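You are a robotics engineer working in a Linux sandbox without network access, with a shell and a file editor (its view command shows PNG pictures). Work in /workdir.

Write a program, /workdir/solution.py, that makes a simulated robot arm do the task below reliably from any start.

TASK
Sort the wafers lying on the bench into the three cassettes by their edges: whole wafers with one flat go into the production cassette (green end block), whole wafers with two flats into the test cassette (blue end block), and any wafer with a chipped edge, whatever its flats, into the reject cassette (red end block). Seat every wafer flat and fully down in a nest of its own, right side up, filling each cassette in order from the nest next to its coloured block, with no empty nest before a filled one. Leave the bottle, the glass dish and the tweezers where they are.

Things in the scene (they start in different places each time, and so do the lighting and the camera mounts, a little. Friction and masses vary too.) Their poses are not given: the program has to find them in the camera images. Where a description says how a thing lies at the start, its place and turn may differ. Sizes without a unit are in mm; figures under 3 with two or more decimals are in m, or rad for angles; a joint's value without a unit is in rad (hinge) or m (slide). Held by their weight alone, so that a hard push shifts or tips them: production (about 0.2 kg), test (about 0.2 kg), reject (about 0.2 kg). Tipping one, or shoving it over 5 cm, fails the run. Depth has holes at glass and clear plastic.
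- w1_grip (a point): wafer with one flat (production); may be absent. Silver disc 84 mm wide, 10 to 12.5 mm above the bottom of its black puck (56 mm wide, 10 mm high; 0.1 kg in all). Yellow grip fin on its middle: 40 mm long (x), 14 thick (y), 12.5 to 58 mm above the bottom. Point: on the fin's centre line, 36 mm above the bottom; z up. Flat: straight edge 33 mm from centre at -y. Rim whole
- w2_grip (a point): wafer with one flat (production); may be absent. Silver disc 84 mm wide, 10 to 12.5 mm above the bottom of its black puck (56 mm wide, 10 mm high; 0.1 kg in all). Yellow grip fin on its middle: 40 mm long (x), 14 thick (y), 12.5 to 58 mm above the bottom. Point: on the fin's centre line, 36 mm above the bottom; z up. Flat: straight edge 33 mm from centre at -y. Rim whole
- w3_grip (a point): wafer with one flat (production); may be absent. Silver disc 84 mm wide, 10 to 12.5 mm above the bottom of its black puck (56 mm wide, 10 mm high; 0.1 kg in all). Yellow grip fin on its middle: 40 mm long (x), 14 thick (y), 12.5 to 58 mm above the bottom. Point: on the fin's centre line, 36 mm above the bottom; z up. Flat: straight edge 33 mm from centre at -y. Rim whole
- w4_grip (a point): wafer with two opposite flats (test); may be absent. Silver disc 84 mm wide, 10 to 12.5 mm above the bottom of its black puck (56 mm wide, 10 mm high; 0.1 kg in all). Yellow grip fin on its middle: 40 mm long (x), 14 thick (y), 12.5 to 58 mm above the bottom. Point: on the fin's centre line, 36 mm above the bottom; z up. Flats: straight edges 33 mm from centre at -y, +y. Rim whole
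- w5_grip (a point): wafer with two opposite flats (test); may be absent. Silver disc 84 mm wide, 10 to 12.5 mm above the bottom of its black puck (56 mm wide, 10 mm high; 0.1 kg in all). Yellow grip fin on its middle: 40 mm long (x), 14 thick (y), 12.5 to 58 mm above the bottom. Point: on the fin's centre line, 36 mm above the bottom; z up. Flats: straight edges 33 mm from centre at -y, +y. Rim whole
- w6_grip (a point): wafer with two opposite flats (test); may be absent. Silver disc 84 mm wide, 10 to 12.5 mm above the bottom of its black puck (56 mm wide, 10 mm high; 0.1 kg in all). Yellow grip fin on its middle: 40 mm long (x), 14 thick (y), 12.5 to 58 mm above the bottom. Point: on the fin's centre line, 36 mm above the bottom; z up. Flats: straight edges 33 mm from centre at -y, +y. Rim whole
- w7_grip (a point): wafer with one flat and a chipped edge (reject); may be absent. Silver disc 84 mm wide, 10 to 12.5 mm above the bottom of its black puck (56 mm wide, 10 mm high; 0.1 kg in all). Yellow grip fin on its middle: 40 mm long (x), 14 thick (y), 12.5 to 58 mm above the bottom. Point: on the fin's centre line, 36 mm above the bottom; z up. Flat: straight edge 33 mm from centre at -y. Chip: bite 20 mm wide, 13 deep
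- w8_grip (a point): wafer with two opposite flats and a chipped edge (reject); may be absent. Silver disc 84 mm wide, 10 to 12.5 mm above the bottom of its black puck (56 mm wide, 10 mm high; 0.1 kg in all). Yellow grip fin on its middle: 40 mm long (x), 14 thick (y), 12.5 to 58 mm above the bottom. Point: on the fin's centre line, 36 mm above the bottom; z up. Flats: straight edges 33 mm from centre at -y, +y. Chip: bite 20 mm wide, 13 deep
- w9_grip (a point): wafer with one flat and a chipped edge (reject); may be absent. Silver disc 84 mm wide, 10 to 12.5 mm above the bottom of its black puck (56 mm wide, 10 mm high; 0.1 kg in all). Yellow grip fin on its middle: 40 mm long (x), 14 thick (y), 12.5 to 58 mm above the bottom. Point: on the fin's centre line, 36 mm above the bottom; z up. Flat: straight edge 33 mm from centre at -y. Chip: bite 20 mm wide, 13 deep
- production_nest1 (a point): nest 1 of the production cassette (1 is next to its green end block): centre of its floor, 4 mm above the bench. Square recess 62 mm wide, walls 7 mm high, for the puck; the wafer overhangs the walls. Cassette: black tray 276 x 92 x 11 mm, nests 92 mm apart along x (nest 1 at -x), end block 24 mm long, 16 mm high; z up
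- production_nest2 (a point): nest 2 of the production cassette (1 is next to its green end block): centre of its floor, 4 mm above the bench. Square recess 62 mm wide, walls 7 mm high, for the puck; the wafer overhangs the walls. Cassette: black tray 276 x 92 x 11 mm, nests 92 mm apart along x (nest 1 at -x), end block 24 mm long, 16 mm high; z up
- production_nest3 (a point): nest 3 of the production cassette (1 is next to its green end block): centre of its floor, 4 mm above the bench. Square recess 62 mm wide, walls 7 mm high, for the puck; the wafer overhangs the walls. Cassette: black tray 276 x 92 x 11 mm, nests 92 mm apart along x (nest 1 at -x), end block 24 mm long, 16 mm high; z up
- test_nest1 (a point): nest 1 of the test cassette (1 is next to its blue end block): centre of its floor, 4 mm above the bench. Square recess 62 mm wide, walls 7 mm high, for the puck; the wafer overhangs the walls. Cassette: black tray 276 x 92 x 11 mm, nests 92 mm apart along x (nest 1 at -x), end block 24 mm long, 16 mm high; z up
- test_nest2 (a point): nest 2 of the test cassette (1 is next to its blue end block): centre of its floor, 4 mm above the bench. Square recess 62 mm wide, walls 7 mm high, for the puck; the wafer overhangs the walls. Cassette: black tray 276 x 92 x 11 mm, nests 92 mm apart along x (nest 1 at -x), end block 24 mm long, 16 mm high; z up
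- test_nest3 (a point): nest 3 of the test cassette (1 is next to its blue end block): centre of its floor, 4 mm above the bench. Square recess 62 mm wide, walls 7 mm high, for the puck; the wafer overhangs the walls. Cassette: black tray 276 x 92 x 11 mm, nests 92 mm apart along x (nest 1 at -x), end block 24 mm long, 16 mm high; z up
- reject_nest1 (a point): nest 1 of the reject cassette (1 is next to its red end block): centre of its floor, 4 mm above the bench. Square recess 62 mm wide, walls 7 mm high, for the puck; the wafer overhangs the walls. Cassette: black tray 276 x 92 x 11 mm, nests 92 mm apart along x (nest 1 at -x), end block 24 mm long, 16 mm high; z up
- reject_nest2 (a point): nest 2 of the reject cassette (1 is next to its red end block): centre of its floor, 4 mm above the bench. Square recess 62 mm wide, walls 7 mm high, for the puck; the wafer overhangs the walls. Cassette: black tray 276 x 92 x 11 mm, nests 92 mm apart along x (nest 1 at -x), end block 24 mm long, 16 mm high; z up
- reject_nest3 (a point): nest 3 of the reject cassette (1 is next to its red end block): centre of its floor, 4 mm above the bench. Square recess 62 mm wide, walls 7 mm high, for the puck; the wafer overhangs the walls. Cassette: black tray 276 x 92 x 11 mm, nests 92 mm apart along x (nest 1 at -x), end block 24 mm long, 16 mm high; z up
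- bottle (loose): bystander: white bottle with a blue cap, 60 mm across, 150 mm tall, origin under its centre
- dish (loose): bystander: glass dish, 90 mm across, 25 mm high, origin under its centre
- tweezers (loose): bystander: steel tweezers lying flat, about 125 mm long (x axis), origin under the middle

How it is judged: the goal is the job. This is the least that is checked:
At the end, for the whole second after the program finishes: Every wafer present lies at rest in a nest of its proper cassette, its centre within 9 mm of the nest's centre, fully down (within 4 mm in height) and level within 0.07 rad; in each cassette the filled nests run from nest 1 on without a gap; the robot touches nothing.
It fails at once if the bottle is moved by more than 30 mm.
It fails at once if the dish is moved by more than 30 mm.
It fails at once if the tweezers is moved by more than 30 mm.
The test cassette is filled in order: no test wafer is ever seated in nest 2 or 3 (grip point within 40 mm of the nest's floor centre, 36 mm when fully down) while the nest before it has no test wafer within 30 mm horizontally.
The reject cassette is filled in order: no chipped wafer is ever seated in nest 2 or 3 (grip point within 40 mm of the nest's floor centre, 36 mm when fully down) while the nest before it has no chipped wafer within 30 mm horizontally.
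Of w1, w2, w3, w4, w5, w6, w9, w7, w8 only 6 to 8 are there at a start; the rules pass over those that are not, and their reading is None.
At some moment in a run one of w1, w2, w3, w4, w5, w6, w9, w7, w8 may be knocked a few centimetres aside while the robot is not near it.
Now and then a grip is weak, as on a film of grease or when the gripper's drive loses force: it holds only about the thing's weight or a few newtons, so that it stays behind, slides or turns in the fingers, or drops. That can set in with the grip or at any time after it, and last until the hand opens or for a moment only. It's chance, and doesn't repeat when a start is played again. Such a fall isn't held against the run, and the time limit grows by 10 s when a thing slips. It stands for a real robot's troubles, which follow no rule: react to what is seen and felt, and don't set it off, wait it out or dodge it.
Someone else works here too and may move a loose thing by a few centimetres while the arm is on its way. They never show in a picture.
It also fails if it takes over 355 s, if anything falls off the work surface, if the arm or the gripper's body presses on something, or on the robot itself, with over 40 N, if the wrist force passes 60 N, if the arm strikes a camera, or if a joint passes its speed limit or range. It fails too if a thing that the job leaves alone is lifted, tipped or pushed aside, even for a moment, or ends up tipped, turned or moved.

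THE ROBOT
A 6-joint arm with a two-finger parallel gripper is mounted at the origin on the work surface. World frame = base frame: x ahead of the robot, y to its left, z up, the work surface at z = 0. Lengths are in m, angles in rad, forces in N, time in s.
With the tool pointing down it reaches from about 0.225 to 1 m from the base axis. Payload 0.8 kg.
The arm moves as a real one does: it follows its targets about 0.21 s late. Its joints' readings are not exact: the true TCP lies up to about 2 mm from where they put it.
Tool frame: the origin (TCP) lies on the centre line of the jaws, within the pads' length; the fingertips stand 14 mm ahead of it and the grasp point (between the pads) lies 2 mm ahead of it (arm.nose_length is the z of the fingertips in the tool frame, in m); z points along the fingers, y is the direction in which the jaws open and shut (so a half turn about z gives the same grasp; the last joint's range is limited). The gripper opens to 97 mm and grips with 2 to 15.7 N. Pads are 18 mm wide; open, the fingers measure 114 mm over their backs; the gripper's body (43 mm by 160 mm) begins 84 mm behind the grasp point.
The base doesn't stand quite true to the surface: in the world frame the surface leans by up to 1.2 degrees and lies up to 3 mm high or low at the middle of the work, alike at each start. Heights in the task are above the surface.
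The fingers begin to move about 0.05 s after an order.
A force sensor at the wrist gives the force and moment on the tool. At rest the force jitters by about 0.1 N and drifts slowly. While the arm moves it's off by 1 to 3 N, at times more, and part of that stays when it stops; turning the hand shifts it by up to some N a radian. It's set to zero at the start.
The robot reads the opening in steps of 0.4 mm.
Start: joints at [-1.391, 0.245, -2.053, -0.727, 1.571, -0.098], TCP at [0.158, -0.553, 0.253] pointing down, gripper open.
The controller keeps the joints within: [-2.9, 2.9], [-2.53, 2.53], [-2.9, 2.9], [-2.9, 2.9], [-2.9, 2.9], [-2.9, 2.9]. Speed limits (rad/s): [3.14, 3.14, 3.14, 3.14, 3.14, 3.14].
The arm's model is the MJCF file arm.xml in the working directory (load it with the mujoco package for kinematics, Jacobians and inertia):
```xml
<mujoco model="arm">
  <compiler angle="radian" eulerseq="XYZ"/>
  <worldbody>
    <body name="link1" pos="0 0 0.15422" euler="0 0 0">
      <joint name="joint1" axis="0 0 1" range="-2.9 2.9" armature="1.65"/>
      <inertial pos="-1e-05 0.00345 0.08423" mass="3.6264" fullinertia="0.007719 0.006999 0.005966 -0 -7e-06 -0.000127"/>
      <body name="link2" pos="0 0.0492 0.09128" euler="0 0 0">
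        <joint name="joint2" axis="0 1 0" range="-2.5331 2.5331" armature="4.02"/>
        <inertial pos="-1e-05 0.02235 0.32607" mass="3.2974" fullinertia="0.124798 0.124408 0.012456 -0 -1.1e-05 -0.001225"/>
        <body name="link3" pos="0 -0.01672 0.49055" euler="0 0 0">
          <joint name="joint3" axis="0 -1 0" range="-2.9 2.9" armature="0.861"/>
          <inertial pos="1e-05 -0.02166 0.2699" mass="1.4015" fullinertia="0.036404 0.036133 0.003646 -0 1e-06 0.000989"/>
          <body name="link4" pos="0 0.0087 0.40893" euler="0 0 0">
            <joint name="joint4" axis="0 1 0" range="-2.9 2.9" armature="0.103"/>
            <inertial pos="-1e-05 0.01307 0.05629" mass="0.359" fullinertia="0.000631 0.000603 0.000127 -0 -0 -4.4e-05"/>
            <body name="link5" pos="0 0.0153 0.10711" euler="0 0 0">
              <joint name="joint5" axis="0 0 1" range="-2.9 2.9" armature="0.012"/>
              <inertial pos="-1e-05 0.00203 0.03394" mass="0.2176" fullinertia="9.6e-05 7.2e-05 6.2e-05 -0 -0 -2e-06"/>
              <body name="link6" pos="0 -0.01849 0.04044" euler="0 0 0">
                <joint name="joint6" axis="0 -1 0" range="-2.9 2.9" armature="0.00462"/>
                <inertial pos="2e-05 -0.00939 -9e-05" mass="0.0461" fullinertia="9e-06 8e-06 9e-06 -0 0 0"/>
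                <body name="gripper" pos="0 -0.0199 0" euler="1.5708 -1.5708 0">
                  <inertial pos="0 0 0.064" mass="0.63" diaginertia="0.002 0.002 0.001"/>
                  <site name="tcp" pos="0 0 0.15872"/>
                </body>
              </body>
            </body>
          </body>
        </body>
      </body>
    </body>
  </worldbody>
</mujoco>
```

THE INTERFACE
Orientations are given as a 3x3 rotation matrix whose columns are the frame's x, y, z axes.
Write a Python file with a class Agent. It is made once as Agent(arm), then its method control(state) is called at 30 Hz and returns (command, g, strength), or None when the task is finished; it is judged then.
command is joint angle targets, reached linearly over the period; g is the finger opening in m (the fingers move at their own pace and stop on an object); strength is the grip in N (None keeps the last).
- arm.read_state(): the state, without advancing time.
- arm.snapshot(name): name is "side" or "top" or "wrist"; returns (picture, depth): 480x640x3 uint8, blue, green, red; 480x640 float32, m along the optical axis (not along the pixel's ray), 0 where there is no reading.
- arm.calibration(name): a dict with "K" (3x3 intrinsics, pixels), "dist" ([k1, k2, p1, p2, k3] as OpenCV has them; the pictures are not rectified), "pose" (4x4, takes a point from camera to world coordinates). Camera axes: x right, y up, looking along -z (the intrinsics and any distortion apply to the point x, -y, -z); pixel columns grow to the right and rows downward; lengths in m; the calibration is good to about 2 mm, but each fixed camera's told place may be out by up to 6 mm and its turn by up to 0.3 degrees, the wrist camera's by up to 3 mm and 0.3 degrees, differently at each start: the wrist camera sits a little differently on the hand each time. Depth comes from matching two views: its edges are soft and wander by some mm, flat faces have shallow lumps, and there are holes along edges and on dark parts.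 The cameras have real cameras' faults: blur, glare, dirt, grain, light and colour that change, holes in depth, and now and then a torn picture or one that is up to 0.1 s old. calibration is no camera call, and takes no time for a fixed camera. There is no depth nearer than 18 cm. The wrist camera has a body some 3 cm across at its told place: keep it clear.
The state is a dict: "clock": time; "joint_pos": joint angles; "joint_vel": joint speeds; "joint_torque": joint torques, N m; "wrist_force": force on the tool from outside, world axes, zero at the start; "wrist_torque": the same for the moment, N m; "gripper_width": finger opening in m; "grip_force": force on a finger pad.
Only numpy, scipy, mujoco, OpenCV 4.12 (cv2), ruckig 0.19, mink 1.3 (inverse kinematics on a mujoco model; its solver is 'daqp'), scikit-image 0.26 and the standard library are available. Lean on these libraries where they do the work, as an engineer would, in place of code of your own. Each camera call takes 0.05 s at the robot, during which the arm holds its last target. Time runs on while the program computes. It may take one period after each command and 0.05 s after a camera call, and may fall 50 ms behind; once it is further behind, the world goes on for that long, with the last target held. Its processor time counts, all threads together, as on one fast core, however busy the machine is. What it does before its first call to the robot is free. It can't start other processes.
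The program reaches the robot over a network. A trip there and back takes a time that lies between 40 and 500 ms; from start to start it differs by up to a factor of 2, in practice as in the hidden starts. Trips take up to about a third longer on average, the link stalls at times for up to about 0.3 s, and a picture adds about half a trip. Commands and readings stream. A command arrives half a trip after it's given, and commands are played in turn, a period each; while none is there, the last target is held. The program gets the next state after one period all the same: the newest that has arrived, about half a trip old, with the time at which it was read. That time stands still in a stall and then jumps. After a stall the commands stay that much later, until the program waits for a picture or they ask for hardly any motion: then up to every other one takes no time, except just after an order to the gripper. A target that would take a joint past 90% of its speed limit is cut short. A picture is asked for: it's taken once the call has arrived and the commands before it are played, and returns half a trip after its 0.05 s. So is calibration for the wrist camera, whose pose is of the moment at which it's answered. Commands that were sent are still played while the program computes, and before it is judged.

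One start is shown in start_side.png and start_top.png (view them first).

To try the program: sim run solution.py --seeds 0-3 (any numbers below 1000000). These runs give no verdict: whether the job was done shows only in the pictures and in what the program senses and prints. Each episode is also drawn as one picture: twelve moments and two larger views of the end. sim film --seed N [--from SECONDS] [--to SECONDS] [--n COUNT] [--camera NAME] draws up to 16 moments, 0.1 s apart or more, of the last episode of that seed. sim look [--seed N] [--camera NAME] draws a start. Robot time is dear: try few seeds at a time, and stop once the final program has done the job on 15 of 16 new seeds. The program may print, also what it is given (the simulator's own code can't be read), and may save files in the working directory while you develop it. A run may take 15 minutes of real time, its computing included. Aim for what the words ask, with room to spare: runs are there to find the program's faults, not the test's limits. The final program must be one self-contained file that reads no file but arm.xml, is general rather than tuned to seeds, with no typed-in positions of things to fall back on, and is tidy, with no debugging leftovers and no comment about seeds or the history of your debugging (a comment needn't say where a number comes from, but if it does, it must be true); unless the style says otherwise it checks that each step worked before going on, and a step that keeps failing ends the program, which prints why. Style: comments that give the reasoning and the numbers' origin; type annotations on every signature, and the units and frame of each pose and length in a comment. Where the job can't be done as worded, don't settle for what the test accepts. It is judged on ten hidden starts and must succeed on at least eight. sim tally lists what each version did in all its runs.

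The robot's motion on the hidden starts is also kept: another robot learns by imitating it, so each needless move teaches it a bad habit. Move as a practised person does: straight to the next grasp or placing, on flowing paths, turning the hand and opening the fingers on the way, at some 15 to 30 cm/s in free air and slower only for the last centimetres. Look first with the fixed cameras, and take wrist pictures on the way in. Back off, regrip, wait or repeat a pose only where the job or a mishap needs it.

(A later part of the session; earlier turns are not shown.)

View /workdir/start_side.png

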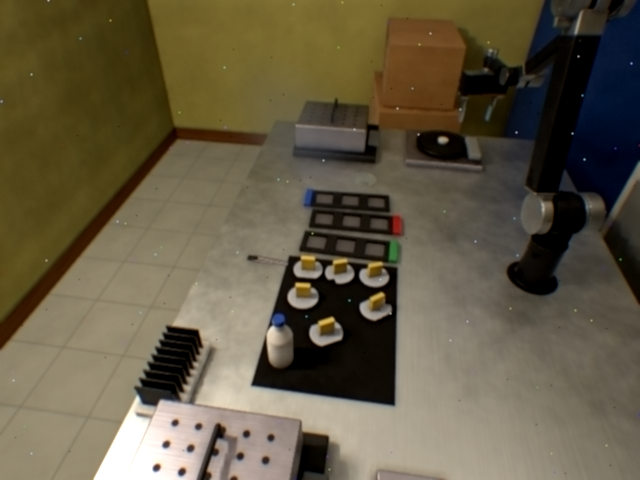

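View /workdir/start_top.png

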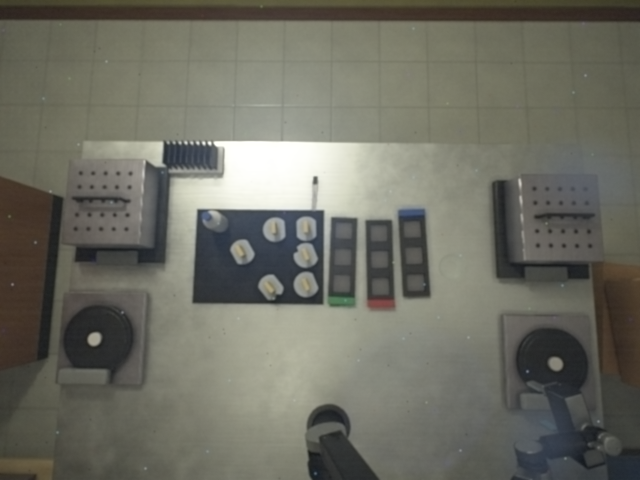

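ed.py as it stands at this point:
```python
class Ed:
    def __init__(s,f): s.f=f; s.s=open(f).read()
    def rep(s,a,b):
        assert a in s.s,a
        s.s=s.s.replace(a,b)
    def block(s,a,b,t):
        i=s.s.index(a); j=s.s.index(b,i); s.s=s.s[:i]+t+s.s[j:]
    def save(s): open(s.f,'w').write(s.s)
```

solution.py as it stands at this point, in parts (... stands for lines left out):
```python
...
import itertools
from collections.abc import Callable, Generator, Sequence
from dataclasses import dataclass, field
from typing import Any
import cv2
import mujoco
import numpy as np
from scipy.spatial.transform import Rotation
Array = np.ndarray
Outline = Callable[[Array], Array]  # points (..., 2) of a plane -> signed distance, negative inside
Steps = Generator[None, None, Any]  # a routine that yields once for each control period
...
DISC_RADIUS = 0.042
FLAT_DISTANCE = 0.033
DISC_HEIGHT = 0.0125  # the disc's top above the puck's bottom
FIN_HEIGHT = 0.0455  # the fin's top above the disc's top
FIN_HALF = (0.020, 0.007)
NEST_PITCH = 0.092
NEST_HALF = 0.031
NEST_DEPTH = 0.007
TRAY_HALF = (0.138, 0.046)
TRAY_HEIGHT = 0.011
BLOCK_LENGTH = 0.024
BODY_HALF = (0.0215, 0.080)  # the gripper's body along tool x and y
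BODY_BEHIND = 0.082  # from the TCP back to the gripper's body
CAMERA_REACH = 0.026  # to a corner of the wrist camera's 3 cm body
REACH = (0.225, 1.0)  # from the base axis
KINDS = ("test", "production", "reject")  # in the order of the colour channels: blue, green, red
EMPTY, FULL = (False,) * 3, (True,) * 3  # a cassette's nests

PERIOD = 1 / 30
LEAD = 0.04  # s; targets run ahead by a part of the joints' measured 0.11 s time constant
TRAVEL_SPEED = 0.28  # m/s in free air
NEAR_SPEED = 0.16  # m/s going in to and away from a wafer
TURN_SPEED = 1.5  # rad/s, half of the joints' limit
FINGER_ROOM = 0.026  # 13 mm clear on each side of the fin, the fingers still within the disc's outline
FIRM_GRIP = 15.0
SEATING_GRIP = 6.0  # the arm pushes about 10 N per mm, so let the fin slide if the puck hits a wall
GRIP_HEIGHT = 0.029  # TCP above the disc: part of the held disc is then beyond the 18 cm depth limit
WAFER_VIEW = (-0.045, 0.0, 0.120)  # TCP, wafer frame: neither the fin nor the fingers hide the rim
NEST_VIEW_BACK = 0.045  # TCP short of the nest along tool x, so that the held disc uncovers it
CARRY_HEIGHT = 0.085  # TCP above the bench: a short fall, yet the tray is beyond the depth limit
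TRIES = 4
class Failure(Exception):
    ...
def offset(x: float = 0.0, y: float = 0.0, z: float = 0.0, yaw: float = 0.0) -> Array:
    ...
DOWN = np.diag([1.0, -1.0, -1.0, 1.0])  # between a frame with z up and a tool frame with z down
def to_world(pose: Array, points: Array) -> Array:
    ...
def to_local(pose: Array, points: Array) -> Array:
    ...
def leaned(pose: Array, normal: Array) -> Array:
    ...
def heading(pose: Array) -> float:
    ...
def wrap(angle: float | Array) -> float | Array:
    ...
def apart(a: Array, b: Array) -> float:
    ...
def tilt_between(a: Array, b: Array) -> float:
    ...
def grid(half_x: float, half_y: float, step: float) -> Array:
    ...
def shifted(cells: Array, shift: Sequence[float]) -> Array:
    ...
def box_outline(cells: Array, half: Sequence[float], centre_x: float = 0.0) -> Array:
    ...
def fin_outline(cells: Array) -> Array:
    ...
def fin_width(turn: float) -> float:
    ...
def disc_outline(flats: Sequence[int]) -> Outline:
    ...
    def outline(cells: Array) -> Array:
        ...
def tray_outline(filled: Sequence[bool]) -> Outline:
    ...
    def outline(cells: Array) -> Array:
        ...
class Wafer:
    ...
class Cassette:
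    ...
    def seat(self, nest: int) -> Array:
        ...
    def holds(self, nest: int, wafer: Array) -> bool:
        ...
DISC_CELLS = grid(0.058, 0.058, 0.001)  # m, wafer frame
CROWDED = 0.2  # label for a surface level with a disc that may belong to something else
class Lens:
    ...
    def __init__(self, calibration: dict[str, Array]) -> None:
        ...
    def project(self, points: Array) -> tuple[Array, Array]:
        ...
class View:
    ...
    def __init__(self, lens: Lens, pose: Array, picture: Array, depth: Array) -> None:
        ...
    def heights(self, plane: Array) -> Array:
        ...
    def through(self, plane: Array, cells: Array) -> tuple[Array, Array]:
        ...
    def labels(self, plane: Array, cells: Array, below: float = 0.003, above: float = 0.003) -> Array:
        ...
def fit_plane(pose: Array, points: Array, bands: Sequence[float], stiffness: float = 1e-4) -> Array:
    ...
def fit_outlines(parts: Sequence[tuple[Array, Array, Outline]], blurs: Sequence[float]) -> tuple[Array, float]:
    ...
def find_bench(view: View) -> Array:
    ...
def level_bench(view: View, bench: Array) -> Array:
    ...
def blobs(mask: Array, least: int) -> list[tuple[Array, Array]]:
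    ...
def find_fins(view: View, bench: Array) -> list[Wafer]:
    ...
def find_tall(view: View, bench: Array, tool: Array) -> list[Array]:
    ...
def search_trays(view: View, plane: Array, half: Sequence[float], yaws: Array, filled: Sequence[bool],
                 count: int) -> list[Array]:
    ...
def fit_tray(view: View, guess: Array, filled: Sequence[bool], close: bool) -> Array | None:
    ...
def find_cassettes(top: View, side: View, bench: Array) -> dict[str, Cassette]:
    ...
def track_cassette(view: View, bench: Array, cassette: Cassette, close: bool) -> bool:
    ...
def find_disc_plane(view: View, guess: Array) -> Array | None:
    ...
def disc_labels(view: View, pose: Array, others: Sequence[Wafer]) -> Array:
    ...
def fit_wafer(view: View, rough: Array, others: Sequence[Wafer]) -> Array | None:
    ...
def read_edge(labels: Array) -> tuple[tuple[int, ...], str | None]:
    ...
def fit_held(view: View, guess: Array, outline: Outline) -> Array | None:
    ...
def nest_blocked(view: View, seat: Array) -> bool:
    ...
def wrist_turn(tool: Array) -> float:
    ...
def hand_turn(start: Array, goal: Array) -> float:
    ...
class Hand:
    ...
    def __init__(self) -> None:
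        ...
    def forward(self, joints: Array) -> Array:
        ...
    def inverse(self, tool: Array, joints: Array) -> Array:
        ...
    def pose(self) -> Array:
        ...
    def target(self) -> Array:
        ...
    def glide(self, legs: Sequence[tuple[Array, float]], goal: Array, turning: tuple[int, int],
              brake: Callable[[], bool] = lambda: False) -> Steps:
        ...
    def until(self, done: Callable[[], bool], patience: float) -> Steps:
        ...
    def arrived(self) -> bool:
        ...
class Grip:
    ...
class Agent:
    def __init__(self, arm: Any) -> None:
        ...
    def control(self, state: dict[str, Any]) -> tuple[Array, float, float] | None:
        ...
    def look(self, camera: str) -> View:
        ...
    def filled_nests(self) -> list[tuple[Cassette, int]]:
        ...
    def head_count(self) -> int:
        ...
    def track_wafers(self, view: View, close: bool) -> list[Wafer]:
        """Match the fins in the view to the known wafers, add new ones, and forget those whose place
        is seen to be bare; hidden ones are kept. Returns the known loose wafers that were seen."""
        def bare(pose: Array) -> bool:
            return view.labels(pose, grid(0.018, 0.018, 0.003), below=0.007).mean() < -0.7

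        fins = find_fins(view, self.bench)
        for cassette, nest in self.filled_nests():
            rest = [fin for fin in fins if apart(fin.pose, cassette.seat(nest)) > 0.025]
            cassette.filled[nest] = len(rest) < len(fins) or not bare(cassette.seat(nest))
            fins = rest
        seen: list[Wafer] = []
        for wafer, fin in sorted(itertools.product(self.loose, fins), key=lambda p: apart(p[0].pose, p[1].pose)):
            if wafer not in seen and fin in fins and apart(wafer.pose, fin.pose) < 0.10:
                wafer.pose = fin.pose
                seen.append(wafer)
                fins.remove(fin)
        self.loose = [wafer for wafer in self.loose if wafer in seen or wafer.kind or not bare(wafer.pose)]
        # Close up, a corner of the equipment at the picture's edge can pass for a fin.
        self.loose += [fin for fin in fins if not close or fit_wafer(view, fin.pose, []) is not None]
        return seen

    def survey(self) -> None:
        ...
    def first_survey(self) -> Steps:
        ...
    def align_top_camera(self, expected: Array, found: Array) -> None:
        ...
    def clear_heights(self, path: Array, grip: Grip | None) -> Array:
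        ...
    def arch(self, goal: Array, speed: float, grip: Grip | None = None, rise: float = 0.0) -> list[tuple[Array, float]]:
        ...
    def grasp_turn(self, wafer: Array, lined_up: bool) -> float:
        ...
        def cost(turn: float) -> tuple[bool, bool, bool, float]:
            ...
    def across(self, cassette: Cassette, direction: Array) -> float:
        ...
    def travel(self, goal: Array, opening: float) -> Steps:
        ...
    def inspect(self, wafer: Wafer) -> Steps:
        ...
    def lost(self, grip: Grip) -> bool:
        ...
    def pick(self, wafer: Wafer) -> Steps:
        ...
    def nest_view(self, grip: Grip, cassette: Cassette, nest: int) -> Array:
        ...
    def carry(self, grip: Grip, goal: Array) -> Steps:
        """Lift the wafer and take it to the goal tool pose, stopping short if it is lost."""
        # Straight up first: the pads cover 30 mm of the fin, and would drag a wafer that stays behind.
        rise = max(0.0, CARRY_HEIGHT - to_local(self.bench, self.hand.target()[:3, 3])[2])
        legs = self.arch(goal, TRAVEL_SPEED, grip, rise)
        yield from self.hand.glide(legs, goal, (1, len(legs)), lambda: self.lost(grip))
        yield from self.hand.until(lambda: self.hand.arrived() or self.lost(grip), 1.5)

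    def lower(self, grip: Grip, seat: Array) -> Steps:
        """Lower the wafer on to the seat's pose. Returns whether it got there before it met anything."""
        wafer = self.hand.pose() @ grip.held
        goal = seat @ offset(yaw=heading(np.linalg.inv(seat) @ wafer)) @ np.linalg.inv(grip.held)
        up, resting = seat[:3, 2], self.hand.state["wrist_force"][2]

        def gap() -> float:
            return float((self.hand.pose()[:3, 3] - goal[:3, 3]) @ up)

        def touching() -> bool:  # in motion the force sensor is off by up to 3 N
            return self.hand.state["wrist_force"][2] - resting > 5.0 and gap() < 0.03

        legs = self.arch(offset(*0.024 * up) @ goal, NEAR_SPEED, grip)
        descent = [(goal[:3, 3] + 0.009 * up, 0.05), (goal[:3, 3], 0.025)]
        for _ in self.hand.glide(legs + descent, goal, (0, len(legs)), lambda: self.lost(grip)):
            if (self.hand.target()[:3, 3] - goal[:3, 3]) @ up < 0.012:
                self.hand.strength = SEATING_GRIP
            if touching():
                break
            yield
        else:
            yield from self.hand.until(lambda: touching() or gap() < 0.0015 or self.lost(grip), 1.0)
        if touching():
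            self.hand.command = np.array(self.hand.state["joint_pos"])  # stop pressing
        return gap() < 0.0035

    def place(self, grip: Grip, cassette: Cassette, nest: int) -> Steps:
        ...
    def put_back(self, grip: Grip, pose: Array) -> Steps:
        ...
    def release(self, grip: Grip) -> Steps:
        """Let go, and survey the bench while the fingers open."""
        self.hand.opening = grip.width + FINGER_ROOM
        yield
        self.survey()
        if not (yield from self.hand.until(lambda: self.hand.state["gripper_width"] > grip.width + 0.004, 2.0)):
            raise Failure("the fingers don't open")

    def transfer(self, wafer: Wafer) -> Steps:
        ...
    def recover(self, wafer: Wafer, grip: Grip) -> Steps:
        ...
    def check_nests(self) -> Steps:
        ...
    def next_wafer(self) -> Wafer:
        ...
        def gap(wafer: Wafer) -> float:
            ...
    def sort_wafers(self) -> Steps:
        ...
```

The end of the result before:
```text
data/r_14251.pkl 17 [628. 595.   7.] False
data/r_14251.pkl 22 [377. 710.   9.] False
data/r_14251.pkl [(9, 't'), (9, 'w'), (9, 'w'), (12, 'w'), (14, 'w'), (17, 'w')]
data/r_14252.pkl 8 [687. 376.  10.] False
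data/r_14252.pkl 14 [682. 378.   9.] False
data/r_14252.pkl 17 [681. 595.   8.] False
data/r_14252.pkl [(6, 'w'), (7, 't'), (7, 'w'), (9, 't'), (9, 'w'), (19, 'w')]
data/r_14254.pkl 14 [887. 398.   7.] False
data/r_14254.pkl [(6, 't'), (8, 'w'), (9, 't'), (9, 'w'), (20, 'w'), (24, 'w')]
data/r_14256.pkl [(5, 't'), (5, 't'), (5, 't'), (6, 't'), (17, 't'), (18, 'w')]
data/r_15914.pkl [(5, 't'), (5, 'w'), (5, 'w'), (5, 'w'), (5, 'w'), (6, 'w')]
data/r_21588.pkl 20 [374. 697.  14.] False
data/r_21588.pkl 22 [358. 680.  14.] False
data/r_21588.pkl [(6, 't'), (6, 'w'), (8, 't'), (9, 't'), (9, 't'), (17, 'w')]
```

```bash
cd /workdir; python - <<'E'
from ed import Ed
e=Ed('solution.py')
e.rep("cassette.seat(nest)) > 0.025]","cassette.seat(nest)) > DISC_RADIUS]")
e.rep('''            if wafer not in seen and fin in fins and apart(wafer.pose, fin.pose) < 0.10:''','''            roam = 0.10 if wafer.kind else 0.06  # a drop takes a wafer further than a knock
            if wafer not in seen and fin in fins and apart(wafer.pose, fin.pose) < roam:''')
e.rep("or self.lost(grip), 1.0)","or self.lost(grip), 1.5)")
e.rep('''        self.hand.opening = grip.width + FINGER_ROOM
''','''        width = np.clip(self.hand.state["gripper_width"], grip.width, WIDEST - FINGER_ROOM)
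        self.hand.opening = width + FINGER_ROOM
''')
e.rep('> grip.width + 0.004, 2.0','> width + 0.004, 2.0')
e.rep("CAMERA_REACH =","WIDEST = 0.097  # the fingers' full opening\nCAMERA_REACH =")
e.rep("rad/s, half of","rad/s, about half of")
e.save()
E
sed -n '1,70p;/^# -* motion/,$p' solution.py; awk 'length>120{print FILENAME":"NR}' solution.py
```

```text
"""Sort wafers into the production, test and reject cassettes by their edges.

The top camera says roughly where things are. One wrist picture on the way to each wafer gives
its pose and its edge; one on the way to its nest shows the cassette and the held wafer together,
so the camera's mounting error drops out of the 3 mm of play that the puck has in the nest.
Shapes are fitted to depth, because the wrist camera's exposure swings from black to burnt out.

Lengths are in m, angles in rad, times in s, forces in N. A pose is a 4x4 matrix from the named
frame to the world (base) frame unless a comment says otherwise. The frames are
  bench: origin on the work surface, z along its normal;
  wafer: origin at the centre of the disc's top face, x along the fin, z up;
  tray:  origin over the middle nest, level with the wall tops, nest 1 at -x, z up;
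  tool:  origin at the TCP, z along the fingers, y across the jaws, the camera on the +x side.
"""
import itertools
from collections.abc import Callable, Generator, Sequence
from dataclasses import dataclass, field
from typing import Any

import cv2
import mujoco
import numpy as np
from scipy.spatial.transform import Rotation

Array = np.ndarray
Outline = Callable[[Array], Array]  # points (..., 2) of a plane -> signed distance, negative inside
Steps = Generator[None, None, Any]  # a routine that yields once for each control period

# Sizes from the task description (m).
DISC_RADIUS = 0.042
FLAT_DISTANCE = 0.033
DISC_HEIGHT = 0.0125  # the disc's top above the puck's bottom
FIN_HEIGHT = 0.0455  # the fin's top above the disc's top
FIN_HALF = (0.020, 0.007)
NEST_PITCH = 0.092
NEST_HALF = 0.031
NEST_DEPTH = 0.007
TRAY_HALF = (0.138, 0.046)
TRAY_HEIGHT = 0.011
BLOCK_LENGTH = 0.024
BODY_HALF = (0.0215, 0.080)  # the gripper's body along tool x and y
BODY_BEHIND = 0.082  # from the TCP back to the gripper's body
WIDEST = 0.097  # the fingers' full opening
CAMERA_REACH = 0.026  # to a corner of the wrist camera's 3 cm body
REACH = (0.225, 1.0)  # from the base axis
KINDS = ("test", "production", "reject")  # in the order of the colour channels: blue, green, red
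EMPTY, FULL = (False,) * 3, (True,) * 3  # a cassette's nests

PERIOD = 1 / 30
LEAD = 0.04  # s; targets run ahead by a part of the joints' measured 0.11 s time constant
TRAVEL_SPEED = 0.28  # m/s in free air
NEAR_SPEED = 0.16  # m/s going in to and away from a wafer
TURN_SPEED = 1.5  # rad/s, about half of the joints' limit
FINGER_ROOM = 0.026  # 13 mm clear on each side of the fin, the fingers still within the disc's outline
FIRM_GRIP = 15.0
SEATING_GRIP = 6.0  # the arm pushes about 10 N per mm, so let the fin slide if the puck hits a wall
GRIP_HEIGHT = 0.029  # TCP above the disc: part of the held disc is then beyond the 18 cm depth limit
WAFER_VIEW = (-0.045, 0.0, 0.120)  # TCP, wafer frame: neither the fin nor the fingers hide the rim
NEST_VIEW_BACK = 0.045  # TCP short of the nest along tool x, so that the held disc uncovers it
CARRY_HEIGHT = 0.085  # TCP above the bench: a short fall, yet the tray is beyond the depth limit
TRIES = 4


class Failure(Exception):
    """A step keeps failing, so the program has to end."""


# ---------------------------------------------------------------------------------- geometry

def offset(x: float = 0.0, y: float = 0.0, z: float = 0.0, yaw: float = 0.0) -> Array:
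# ------------------------------------------------------------------------------------ motion

def wrist_turn(tool: Array) -> float:
    """A downward tool's heading from the arm's own direction (rad): the last joint's angle,
    to within 0.15 rad and a sign."""
    return wrap(heading(tool) - np.arctan2(tool[1, 3], tool[0, 3]))


def hand_turn(start: Array, goal: Array) -> float:
    """The turn about the vertical (rad) between two tool poses, the way the last joint can go."""
    swing = np.arctan2(goal[1, 3], goal[0, 3]) - np.arctan2(start[1, 3], start[0, 3])
    return swing + wrist_turn(goal) - wrist_turn(start)


class Hand:
    """Kinematics and smooth moves. Its routines set `command`, `opening` and `strength`."""

    def __init__(self) -> None:
        self.model = mujoco.MjModel.from_xml_path("arm.xml")
        self.data = mujoco.MjData(self.model)
        self.state: dict[str, Any] = {}
        self.command = np.zeros(6)  # joint targets, rad
        self.opening = 0.0  # m
        self.strength = FIRM_GRIP

    def forward(self, joints: Array) -> Array:
        """The tool's pose at these joint angles."""
        self.data.qpos[:] = joints
        mujoco.mj_kinematics(self.model, self.data)
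        pose = np.eye(4)
        pose[:3, :3], pose[:3, 3] = self.data.site_xmat[0].reshape(3, 3), self.data.site_xpos[0]
        return pose

    def inverse(self, tool: Array, joints: Array) -> Array:
        """Joint angles for the tool's pose, by Newton's method from nearby ones."""
        jacobian = np.zeros((6, 6))
        for _ in range(10):
            pose = self.forward(joints)
            turn = cv2.Rodrigues(tool[:3, :3] @ pose[:3, :3].T)[0].ravel()
            error = np.concatenate([tool[:3, 3] - pose[:3, 3], turn])
            if np.linalg.norm(error) < 1e-6 and (abs(joints) < self.model.jnt_range[:, 1] - 0.02).all():
                return joints
            mujoco.mj_comPos(self.model, self.data)
            mujoco.mj_jacSite(self.model, self.data, jacobian[:3], jacobian[3:], 0)
            joints = joints + np.linalg.solve(jacobian, error)
        raise Failure(f"the arm can't reach {tool[:3, 3].round(3)}")

    def pose(self) -> Array:
        """The tool's pose as last read."""
        return self.forward(self.state["joint_pos"])

    def target(self) -> Array:
        """The tool's pose as last commanded."""
        return self.forward(self.command)

    def glide(self, legs: Sequence[tuple[Array, float]], goal: Array, turning: tuple[int, int],
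              brake: Callable[[], bool] = lambda: False) -> Steps:
        """Move along legs of (end point in m, world; speed in m/s) without stopping, and take on the
        goal pose's orientation between the two corners in `turning` (0 is the start). Averaging the
        path over 0.45 s rounds its corners and eases its ends, also when `brake` cuts it short."""
        start, joints = self.target(), self.command
        corners = np.array([start[:3, 3]] + [point for point, _ in legs])
        spans = np.linalg.norm(np.diff(corners, axis=0), axis=1) / [speed for _, speed in legs] + 1e-4
        yaw = hand_turn(start, goal)
        lean = cv2.Rodrigues((offset(yaw=yaw) @ start)[:3, :3].T @ goal[:3, :3])[0].ravel()
        turning_time = max(abs(yaw), np.linalg.norm(lean)) / TURN_SPEED
        spans[slice(*turning)] *= max(1.0, turning_time / spans[slice(*turning)].sum())
        times = np.concatenate([[0], np.cumsum(spans)])
        weights = np.hanning(15)[1:-1]
        recent = np.zeros(len(weights))  # the latest moments on the unsmoothed path
        end = times[-1]
        while recent[0] < end:
            if brake():
                end = recent[-1]
            recent = np.append(recent[1:], min(recent[-1] + PERIOD, end))
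            share = np.average(np.interp(recent, times[list(turning)], (0, 1)), weights=weights)
            tool = offset(yaw=share * yaw) @ start
            tool[:3, :3] = tool[:3, :3] @ cv2.Rodrigues(share * lean)[0]
            tool[:3, 3] = [np.average(np.interp(recent, times, axis), weights=weights) for axis in corners.T]
            before, joints = joints, self.inverse(tool, joints)
            self.command = joints + (joints - before) * LEAD / PERIOD
            yield
        self.command = joints

    def until(self, done: Callable[[], bool], patience: float) -> Steps:
        """Hold still until `done`, or for `patience` (s) at most. Returns whether it came true."""
        for _ in range(round(patience / PERIOD)):
            yield
            if done():
                return True
        return False

    def arrived(self) -> bool:
        """Whether the arm has all but reached its target, or friction holds it a few mm short."""
        distance = np.linalg.norm(self.pose()[:3, 3] - self.target()[:3, 3])
        speed = abs(self.state["joint_vel"]).max()
        return (distance < 0.002 and speed < 0.04) or (distance < 0.005 and speed < 0.012)


# -------------------------------------------------------------------------------------- task

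@dataclass
class Grip:
    held: Array  # the disc's centre in the tool frame; z along the disc's normal, x towards the camera
    outline: Outline  # of the disc, in that frame
    width: float  # of the fin between the pads, m
    lost_at: Array | None = None  # where the wafer would have been when it was missed


class Agent:
    def __init__(self, arm: Any) -> None:
        cv2.setNumThreads(1)
        self.arm = arm
        self.hand = Hand()
        self.hand.state = arm.read_state()
        self.hand.command = np.array(self.hand.state["joint_pos"])
        self.hand.opening = self.hand.state["gripper_width"]
        told = {name: arm.calibration(name) for name in ("top", "side", "wrist")}
        self.lenses = {name: Lens(calibration) for name, calibration in told.items()}
        self.mounts = {name: np.array(calibration["pose"]) for name, calibration in told.items()}
        self.mounts["wrist"] = np.linalg.inv(self.hand.pose()) @ self.mounts["wrist"]  # tool frame
        self.top_told = self.mounts["top"][:3, 3].copy()  # the top camera's told place (m, world)
        self.top_errors: list[Array] = []  # that place's error (m, world) as each wafer showed it
        self.bench = np.eye(4)  # at the height that the last picture gave
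        self.tall: list[Array] = []  # points on each tall bystander (m, bench frame)
        self.cassettes: dict[str, Cassette] = {}
        self.loose: list[Wafer] = []
        self.unchecked: set[tuple[str, int]] = set()  # (kind, nest) filled but not yet seen to be flat
        self.routine = self.sort_wafers()

    def control(self, state: dict[str, Any]) -> tuple[Array, float, float] | None:
        """Joint targets (rad), finger opening (m) and grip (N) for the next period, or None at the end."""
        self.hand.state = state
        try:
            next(self.routine)
        except StopIteration:
            return None
        except Failure as failure:
            print(f"Giving up: {failure}.")
            return None
        return self.hand.command, self.hand.opening, self.hand.strength

    # Keeping track of the scene

    def look(self, camera: str) -> View:
        """Take a picture; for the wrist camera the arm has to be at rest."""
        before = self.hand.state["joint_pos"]
        picture, depth = self.arm.snapshot(camera)
        after = self.arm.read_state()
        # The arm still creeps by about 1 mm, and the picture is from shortly before the second reading.
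        self.hand.state = {**after, "joint_pos": 0.25 * before + 0.75 * after["joint_pos"]}
        pose = self.hand.pose() @ self.mounts[camera] if camera == "wrist" else self.mounts[camera]
        view = View(self.lenses[camera], pose, picture, depth)
        self.bench = level_bench(view, self.bench)
        return view

    def filled_nests(self) -> list[tuple[Cassette, int]]:
        """Each nest that holds a wafer, as its cassette and its index."""
        return [(cassette, nest) for cassette in self.cassettes.values() for nest in range(3) if cassette.filled[nest]]

    def head_count(self) -> int:
        """How many wafers are accounted for."""
        return len(self.loose) + len(self.filled_nests())

    def track_wafers(self, view: View, close: bool) -> list[Wafer]:
        """Match the fins in the view to the known wafers, add new ones, and forget those whose place
        is seen to be bare; hidden ones are kept. Returns the known loose wafers that were seen."""
        def bare(pose: Array) -> bool:
            return view.labels(pose, grid(0.018, 0.018, 0.003), below=0.007).mean() < -0.7

        fins = find_fins(view, self.bench)
        for cassette, nest in self.filled_nests():
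            rest = [fin for fin in fins if apart(fin.pose, cassette.seat(nest)) > DISC_RADIUS]
            cassette.filled[nest] = len(rest) < len(fins) or not bare(cassette.seat(nest))
            fins = rest
        seen: list[Wafer] = []
        for wafer, fin in sorted(itertools.product(self.loose, fins), key=lambda p: apart(p[0].pose, p[1].pose)):
            roam = 0.10 if wafer.kind else 0.06  # a drop takes a wafer further than a knock
            if wafer not in seen and fin in fins and apart(wafer.pose, fin.pose) < roam:
                wafer.pose = fin.pose
                seen.append(wafer)
                fins.remove(fin)
        self.loose = [wafer for wafer in self.loose if wafer in seen or wafer.kind or not bare(wafer.pose)]
        # Close up, a corner of the equipment at the picture's edge can pass for a fin.
        self.loose += [fin for fin in fins if not close or fit_wafer(view, fin.pose, []) is not None]
        return seen

    def survey(self) -> None:
        """Bring the whole scene up to date from the top camera; someone may have moved things."""
        view = self.look("top")
        for cassette in self.cassettes.values():
            track_cassette(view, self.bench, cassette, close=False)
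        self.track_wafers(view, close=False)
        tall = find_tall(view, self.bench, self.hand.pose())
        self.tall = tall + [old for old in self.tall  # those that the arm hides
                            if all(np.linalg.norm(old.mean(axis=0) - new.mean(axis=0)) > 0.1 for new in tall)]

    def first_survey(self) -> Steps:
        """Find the bench, the cassettes and the wafers before moving."""
        for _ in range(TRIES):
            side, top = self.look("side"), self.look("top")
            self.bench = find_bench(top)
            self.cassettes = find_cassettes(top, side, self.bench)
            self.loose = find_fins(top, self.bench)
            self.tall = find_tall(top, self.bench, self.hand.pose())
            if self.cassettes and 6 <= len(self.loose) <= 8:
                return
            yield
        if not (self.cassettes and self.loose):  # a wrong count alone is put right by later pictures
            raise Failure(f"the top camera shows {len(self.cassettes)} cassettes and {len(self.loose)} wafers")

    def align_top_camera(self, expected: Array, found: Array) -> None:
        """Shift the top camera to agree with the wrist camera on wafers' poses. A gap over 20 mm
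        is more than the calibration errors make, so that wafer was moved instead."""
        error = found[:3, 3] - expected[:3, 3] + self.mounts["top"][:3, 3] - self.top_told
        if np.linalg.norm(error) < 0.020:
            self.top_errors.append(error)
            self.mounts["top"][:3, 3] = self.top_told + np.median(self.top_errors, axis=0)

    # Planning moves

    def clear_heights(self, path: Array, grip: Grip | None) -> Array:
        """The least height of the TCP over each point (x, y) of a path (m, bench frame)."""
< truncated lines 294-328 >
...le[bool, bool, bool, float]:
            tool = wafer @ offset(z=GRIP_HEIGHT, yaw=turn) @ DOWN
            tall = to_local(tool, to_world(self.bench, np.concatenate([np.empty((0, 3)), *self.tall])))
            at_body = (box_outline(tall, BODY_HALF) < spare) & (tall[:, 2] < spare - BODY_BEHIND)
            at_camera = np.linalg.norm(tall - self.mounts["wrist"][:3, 3], axis=1) < CAMERA_REACH + spare
            crosswise = fin_width(turn) > FIN_HALF[0] and not lined_up
            return (abs(wrist_turn(tool)) > limit, (at_body | at_camera).any(), crosswise,
                    abs(hand_turn(self.hand.target(), tool)))
        return min(np.pi / 2 * np.arange(4), key=cost)

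    def across(self, cassette: Cassette, direction: Array) -> float:
        """The heading (rad, tray frame) across the cassette that is nearest to a direction (world)."""
        yaw = np.copysign(np.pi / 2, cassette.pose[:3, 1] @ direction)
        return yaw if abs(wrist_turn(cassette.pose @ offset(yaw=yaw))) < 2.0 else -yaw

    # The steps of the job

    def travel(self, goal: Array, opening: float) -> Steps:
        """Take the empty hand to the goal tool pose, and set the opening (m) once it is off the last fin."""
        here = to_local(self.bench, self.hand.target()[:3, 3])
        clear = self.clear_heights(here[None, :2], None)[0]
        legs = self.arch(goal, TRAVEL_SPEED, rise=max(0.0, clear - here[2]))
        for _ in self.hand.glide(legs, goal, (1, len(legs))):
            if to_local(self.bench, self.hand.pose()[:3, 3])[2] > clear - 0.015:
                self.hand.opening = opening
            yield
        self.hand.opening = opening
        yield from self.hand.until(self.hand.arrived, 1.5)

    def inspect(self, wafer: Wafer) -> Steps:
        """Go to the wafer and read its pose and kind on the way in. Returns False if it isn't there."""
        expected, edge = wafer.pose, np.zeros(DISC_CELLS.shape[:2])
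        for attempt in range(TRIES):
            turn = self.grasp_turn(wafer.pose, lined_up=attempt > 0)
            nudge = offset(x=-0.008 * attempt, z=0.008 * attempt)  # glare and holes move with the camera
            goal = leaned(wafer.pose, self.bench[:3, 2]) @ offset(yaw=turn) @ offset(*WAFER_VIEW) @ nudge @ DOWN
            yield from self.travel(goal, fin_width(turn) + FINGER_ROOM)
            view = self.look("wrist")
            if wafer not in self.track_wafers(view, close=True):
                return False
            others = [other for other in self.loose if other is not wafer]
            pose = fit_wafer(view, wafer.pose, others)
            if pose is None:
                continue
            # Keep the frame the same way round, so that earlier pictures can fill this one's gaps.
            wafer.pose = pose if pose[:3, 0] @ expected[:3, 0] > 0 else pose @ offset(yaw=np.pi)
            if attempt == 0 and wafer.kind is None:
                self.align_top_camera(expected, wafer.pose)
            labels = disc_labels(view, wafer.pose, others)
            expected, edge = wafer.pose, np.where(abs(labels) >= abs(edge), labels, edge)
            wafer.flats, kind = read_edge(edge)
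            wafer.kind = wafer.kind or kind
            if wafer.kind is None:
                continue
            cassette = self.cassettes[wafer.kind]
            if box_outline(to_local(cassette.pose, wafer.pose[:3, 3]), TRAY_HALF) < 0:
                track_cassette(view, self.bench, cassette, close=True)
            return True
        raise Failure(f"the wafer at {wafer.pose[:2, 3].round(3)} can't be made out; it may have toppled")

    def lost(self, grip: Grip) -> bool:
        """Whether the fingers have closed past the fin; notes where that first showed."""
        if grip.lost_at is None and self.hand.state["gripper_width"] < grip.width - 0.004:
            grip.lost_at = self.hand.pose() @ grip.held
        return grip.lost_at is not None

    def pick(self, wafer: Wafer) -> Steps:
        """Take the wafer by its fin. Returns the grip, which counts as lost if the fingers didn't close."""
        turn = self.grasp_turn(wafer.pose, lined_up=True)
        width = fin_width(turn)
        goal = wafer.pose @ offset(z=GRIP_HEIGHT, yaw=turn) @ DOWN
        above = goal @ offset(z=GRIP_HEIGHT - FIN_HEIGHT - self.arm.nose_length - 0.010)
        self.hand.opening, self.hand.strength = width + FINGER_ROOM, FIRM_GRIP
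        yield from self.hand.glide([(above[:3, 3], NEAR_SPEED), (goal[:3, 3], 0.10)], goal, (0, 1))
        self.hand.opening = 0.0
        closed = yield from self.hand.until(lambda: self.hand.state["gripper_width"] < width + 0.002, 1.5)
        held = np.linalg.inv(self.hand.pose()) @ wafer.pose @ offset(yaw=turn)
        held[1, 3] = 0.0  # the jaws centre the fin
        outline = disc_outline(wafer.flats)
        return Grip(held, lambda cells: outline(shifted(cells, (0.0, 0.0, -turn))), width,
                    lost_at=None if closed else wafer.pose)

    def nest_view(self, grip: Grip, cassette: Cassette, nest: int) -> Array:
        """The tool pose on the way to the nest from which the wrist camera, looking ahead, sees it.
        The puck is round, so the hand turns no more than that takes."""
        seat, tool = cassette.seat(nest), self.hand.target()
        ahead = self.across(cassette, seat[:3, 3] - tool[:3, 3] if apart(seat, tool) > 0.08 else tool[:3, 0])
        yaw = ahead + np.clip(wrap(heading(np.linalg.inv(seat) @ tool) - ahead), -0.6, 0.6)
        # A wafer that is being put right stays over its nest, so as to leave no gap before a later one.
        back = 0.015 if apart(seat, tool) < 0.03 else NEST_VIEW_BACK
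        goal = seat @ offset(yaw=yaw) @ offset(x=-back) @ DOWN
        way_in = to_local(self.bench, np.linspace(goal[:3, 3], seat[:3, 3], 10))
        height = max(CARRY_HEIGHT, self.clear_heights(way_in[:, :2], grip).max())
        return goal @ offset(z=way_in[0, 2] - height)

    def carry(self, grip: Grip, goal: Array) -> Steps:
        """Lift the wafer and take it to the goal tool pose, stopping short if it is lost."""
        # Straight up first: the pads cover 30 mm of the fin, and would drag a wafer that stays behind.
        rise = max(0.0, CARRY_HEIGHT - to_local(self.bench, self.hand.target()[:3, 3])[2])
        legs = self.arch(goal, TRAVEL_SPEED, grip, rise)
        yield from self.hand.glide(legs, goal, (1, len(legs)), lambda: self.lost(grip))
        yield from self.hand.until(lambda: self.hand.arrived() or self.lost(grip), 1.5)

    def lower(self, grip: Grip, seat: Array) -> Steps:
        """Lower the wafer on to the seat's pose. Returns whether it got there before it met anything."""
        wafer = self.hand.pose() @ grip.held
        goal = seat @ offset(yaw=heading(np.linalg.inv(seat) @ wafer)) @ np.linalg.inv(grip.held)
        up, resting = seat[:3, 2], self.hand.state["wrist_force"][2]

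        def gap() -> float:
            return float((self.hand.pose()[:3, 3] - goal[:3, 3]) @ up)

        def touching() -> bool:  # in motion the force sensor is off by up to 3 N
            return self.hand.state["wrist_force"][2] - resting > 5.0 and gap() < 0.03

        legs = self.arch(offset(*0.024 * up) @ goal, NEAR_SPEED, grip)
        descent = [(goal[:3, 3] + 0.009 * up, 0.05), (goal[:3, 3], 0.025)]
        for _ in self.hand.glide(legs + descent, goal, (0, len(legs)), lambda: self.lost(grip)):
            if (self.hand.target()[:3, 3] - goal[:3, 3]) @ up < 0.012:
                self.hand.strength = SEATING_GRIP
            if touching():
                break
            yield
        else:
            yield from self.hand.until(lambda: touching() or gap() < 0.0015 or self.lost(grip), 1.5)
        if touching():
            self.hand.command = np.array(self.hand.state["joint_pos"])  # stop pressing
        return gap() < 0.0035

    def place(self, grip: Grip, cassette: Cassette, nest: int) -> Steps:
        """Carry the wafer to the nest and seat it. Returns False if it was lost or won't go in."""
        for attempt in range(TRIES - 1):
            self.hand.strength = FIRM_GRIP
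            yield from self.carry(grip, self.nest_view(grip, cassette, nest) @ offset(z=-0.01 * attempt))
            if self.lost(grip):
                break
            view = self.look("wrist")
            held = fit_held(view, self.hand.pose() @ grip.held, grip.outline)
            found = track_cassette(view, self.bench, cassette, close=True)
            if held is not None and found and not self.lost(grip) and not nest_blocked(view, cassette.seat(nest)):
                grip.held = np.linalg.inv(self.hand.pose()) @ held
                if (yield from self.lower(grip, cassette.seat(nest))):
                    return True
            if self.lost(grip):
                break
        return False

    def put_back(self, grip: Grip, pose: Array) -> Steps:
        """Set the wafer down again at the pose it was taken from."""
        self.hand.strength = FIRM_GRIP
        yield from self.carry(grip, pose @ offset(z=CARRY_HEIGHT, yaw=self.grasp_turn(pose, lined_up=False)) @ DOWN)
        if not self.lost(grip):
            yield from self.lower(grip, pose)

    def release(self, grip: Grip) -> Steps:
        """Let go, and survey the bench while the fingers open."""
        width = np.clip(self.hand.state["gripper_width"], grip.width, WIDEST - FINGER_ROOM)
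        self.hand.opening = width + FINGER_ROOM
        yield
        self.survey()
        if not (yield from self.hand.until(lambda: self.hand.state["gripper_width"] > width + 0.004, 2.0)):
            raise Failure("the fingers don't open")

    def transfer(self, wafer: Wafer) -> Steps:
        """Put one wafer in the first free nest of its cassette; after a mishap it is loose again."""
        known = self.head_count()
        if not (yield from self.inspect(wafer)):
            self.loose = [other for other in self.loose if other is not wafer]
            self.survey()
            if wafer.kind and self.head_count() < known:  # it was dropped, and may lie in the others' way
                yield from self.check_nests()
                if self.head_count() < known:
                    raise Failure(f"a {wafer.kind} wafer can't be found any more; it may have toppled")
            return
        cassette = self.cassettes[wafer.kind]
        if all(cassette.filled):
            raise Failure(f"there is a fourth {wafer.kind} wafer and no nest for it")
        nest = cassette.filled.index(False)
        self.loose.remove(wafer)
        if cassette.holds(nest, wafer.pose):
            cassette.filled[nest] = True
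            return
        grip = yield from self.pick(wafer)
        if not self.lost(grip) and (yield from self.place(grip, cassette, nest)):
            cassette.filled[nest] = True
            self.unchecked.add((wafer.kind, nest))
            yield from self.release(grip)
        else:
            yield from self.recover(wafer, grip)

    def recover(self, wafer: Wafer, grip: Grip) -> Steps:
        """Make a wafer that slipped, or that won't go into its nest, the next loose one."""
        blocked = not self.lost(grip)
        trouble = "won't go into its nest" if blocked else "slipped from the fingers"
        print(f"A {wafer.kind} wafer {trouble}.")
        if blocked:
            yield from self.put_back(grip, wafer.pose)
        if self.lost(grip):
            fall = np.linalg.inv(self.bench) @ grip.lost_at
            wafer.pose = self.bench @ offset(*fall[:2, 3], DISC_HEIGHT, heading(fall))
        self.loose.insert(0, wafer)
        yield from self.release(grip)
        wafer.setbacks += 2 if blocked else 1  # a slip is chance, a blocked nest is likely to stay so
        if wafer.setbacks >= TRIES:
            raise Failure(f"the same {wafer.kind} wafer keeps failing; this time it {trouble}")
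        if blocked and self.unchecked:  # a neighbour may have been knocked across the nest
            yield from self.check_nests()

    def check_nests(self) -> Steps:
        """Withdraw upwards until the wrist camera has the unchecked nests in sight. A wafer that is
        not seen to lie flat and fully down counts as loose again."""
        nests = sorted(self.unchecked) or list(itertools.product(KINDS, range(3)))
        seats = np.array([self.cassettes[kind].seat(nest)[:3, 3] for kind, nest in nests])
        first = self.cassettes[nests[0][0]]
        frame = first.seat(1) @ offset(yaw=self.across(first, self.hand.target()[:3, 0]))
        spots = to_local(frame, seats)[:, :2]
        x, y = (spots.min(axis=0) + spots.max(axis=0)) / 2
        # Clear of the fingers, the camera sees 0.4 of its height ahead and behind, and 0.8 to the sides.
        height = max(0.26, *((np.ptp(spots, axis=0) / 2 + 0.05) / (0.4, 0.8)))
        goal = frame @ offset(x, y, height) @ DOWN @ offset(*-self.mounts["wrist"][:3, 3])
        yield from self.travel(goal, self.hand.opening)
        self.survey()
        view = self.look("wrist")
        fins = find_fins(view, self.bench)
        for kind in {kind for kind, _ in self.unchecked}:
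            track_cassette(view, self.bench, self.cassettes[kind], close=True)
        for kind, nest in sorted(self.unchecked):
            cassette = self.cassettes[kind]
            fits = [fit_wafer(view, fin.pose, []) for fin in fins if apart(fin.pose, cassette.seat(nest)) < 0.025]
            if cassette.filled[nest] and not any(fit is not None and cassette.holds(nest, fit) for fit in fits):
                cassette.filled[nest] = False
                self.loose.append(Wafer(cassette.seat(nest), kind=kind))
        self.unchecked.clear()
        self.track_wafers(view, close=True)

    def next_wafer(self) -> Wafer:
        """One that was handled before comes first, as it may lie on something. Otherwise the nearest
        to the cassettes does, which clears a low way for the rest."""
        def gap(wafer: Wafer) -> float:
            return min(box_outline(to_local(c.pose, wafer.pose[:3, 3]), TRAY_HALF) for c in self.cassettes.values())
        return next((wafer for wafer in self.loose if wafer.kind), None) or min(self.loose, key=gap)

    def sort_wafers(self) -> Steps:
        """The whole job."""
        yield from self.first_survey()
        total = len(self.loose)
        for _ in range(total + 3 * TRIES):
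            yield from self.transfer(self.next_wafer())
            if not self.loose and (self.unchecked or len(self.filled_nests()) < total):
                yield from self.check_nests()
            if not self.loose:
                break
        if self.loose or len(self.filled_nests()) < total:
            raise Failure(f"{len(self.filled_nests())} of {total} wafers are seated; the rest "
                          + ("won't stay in the fingers or in a nest" if self.loose else "can't be found"))
        print("Sorted:", ", ".join(f"{sum(c.filled)} {kind}" for kind, c in self.cassettes.items()))
```

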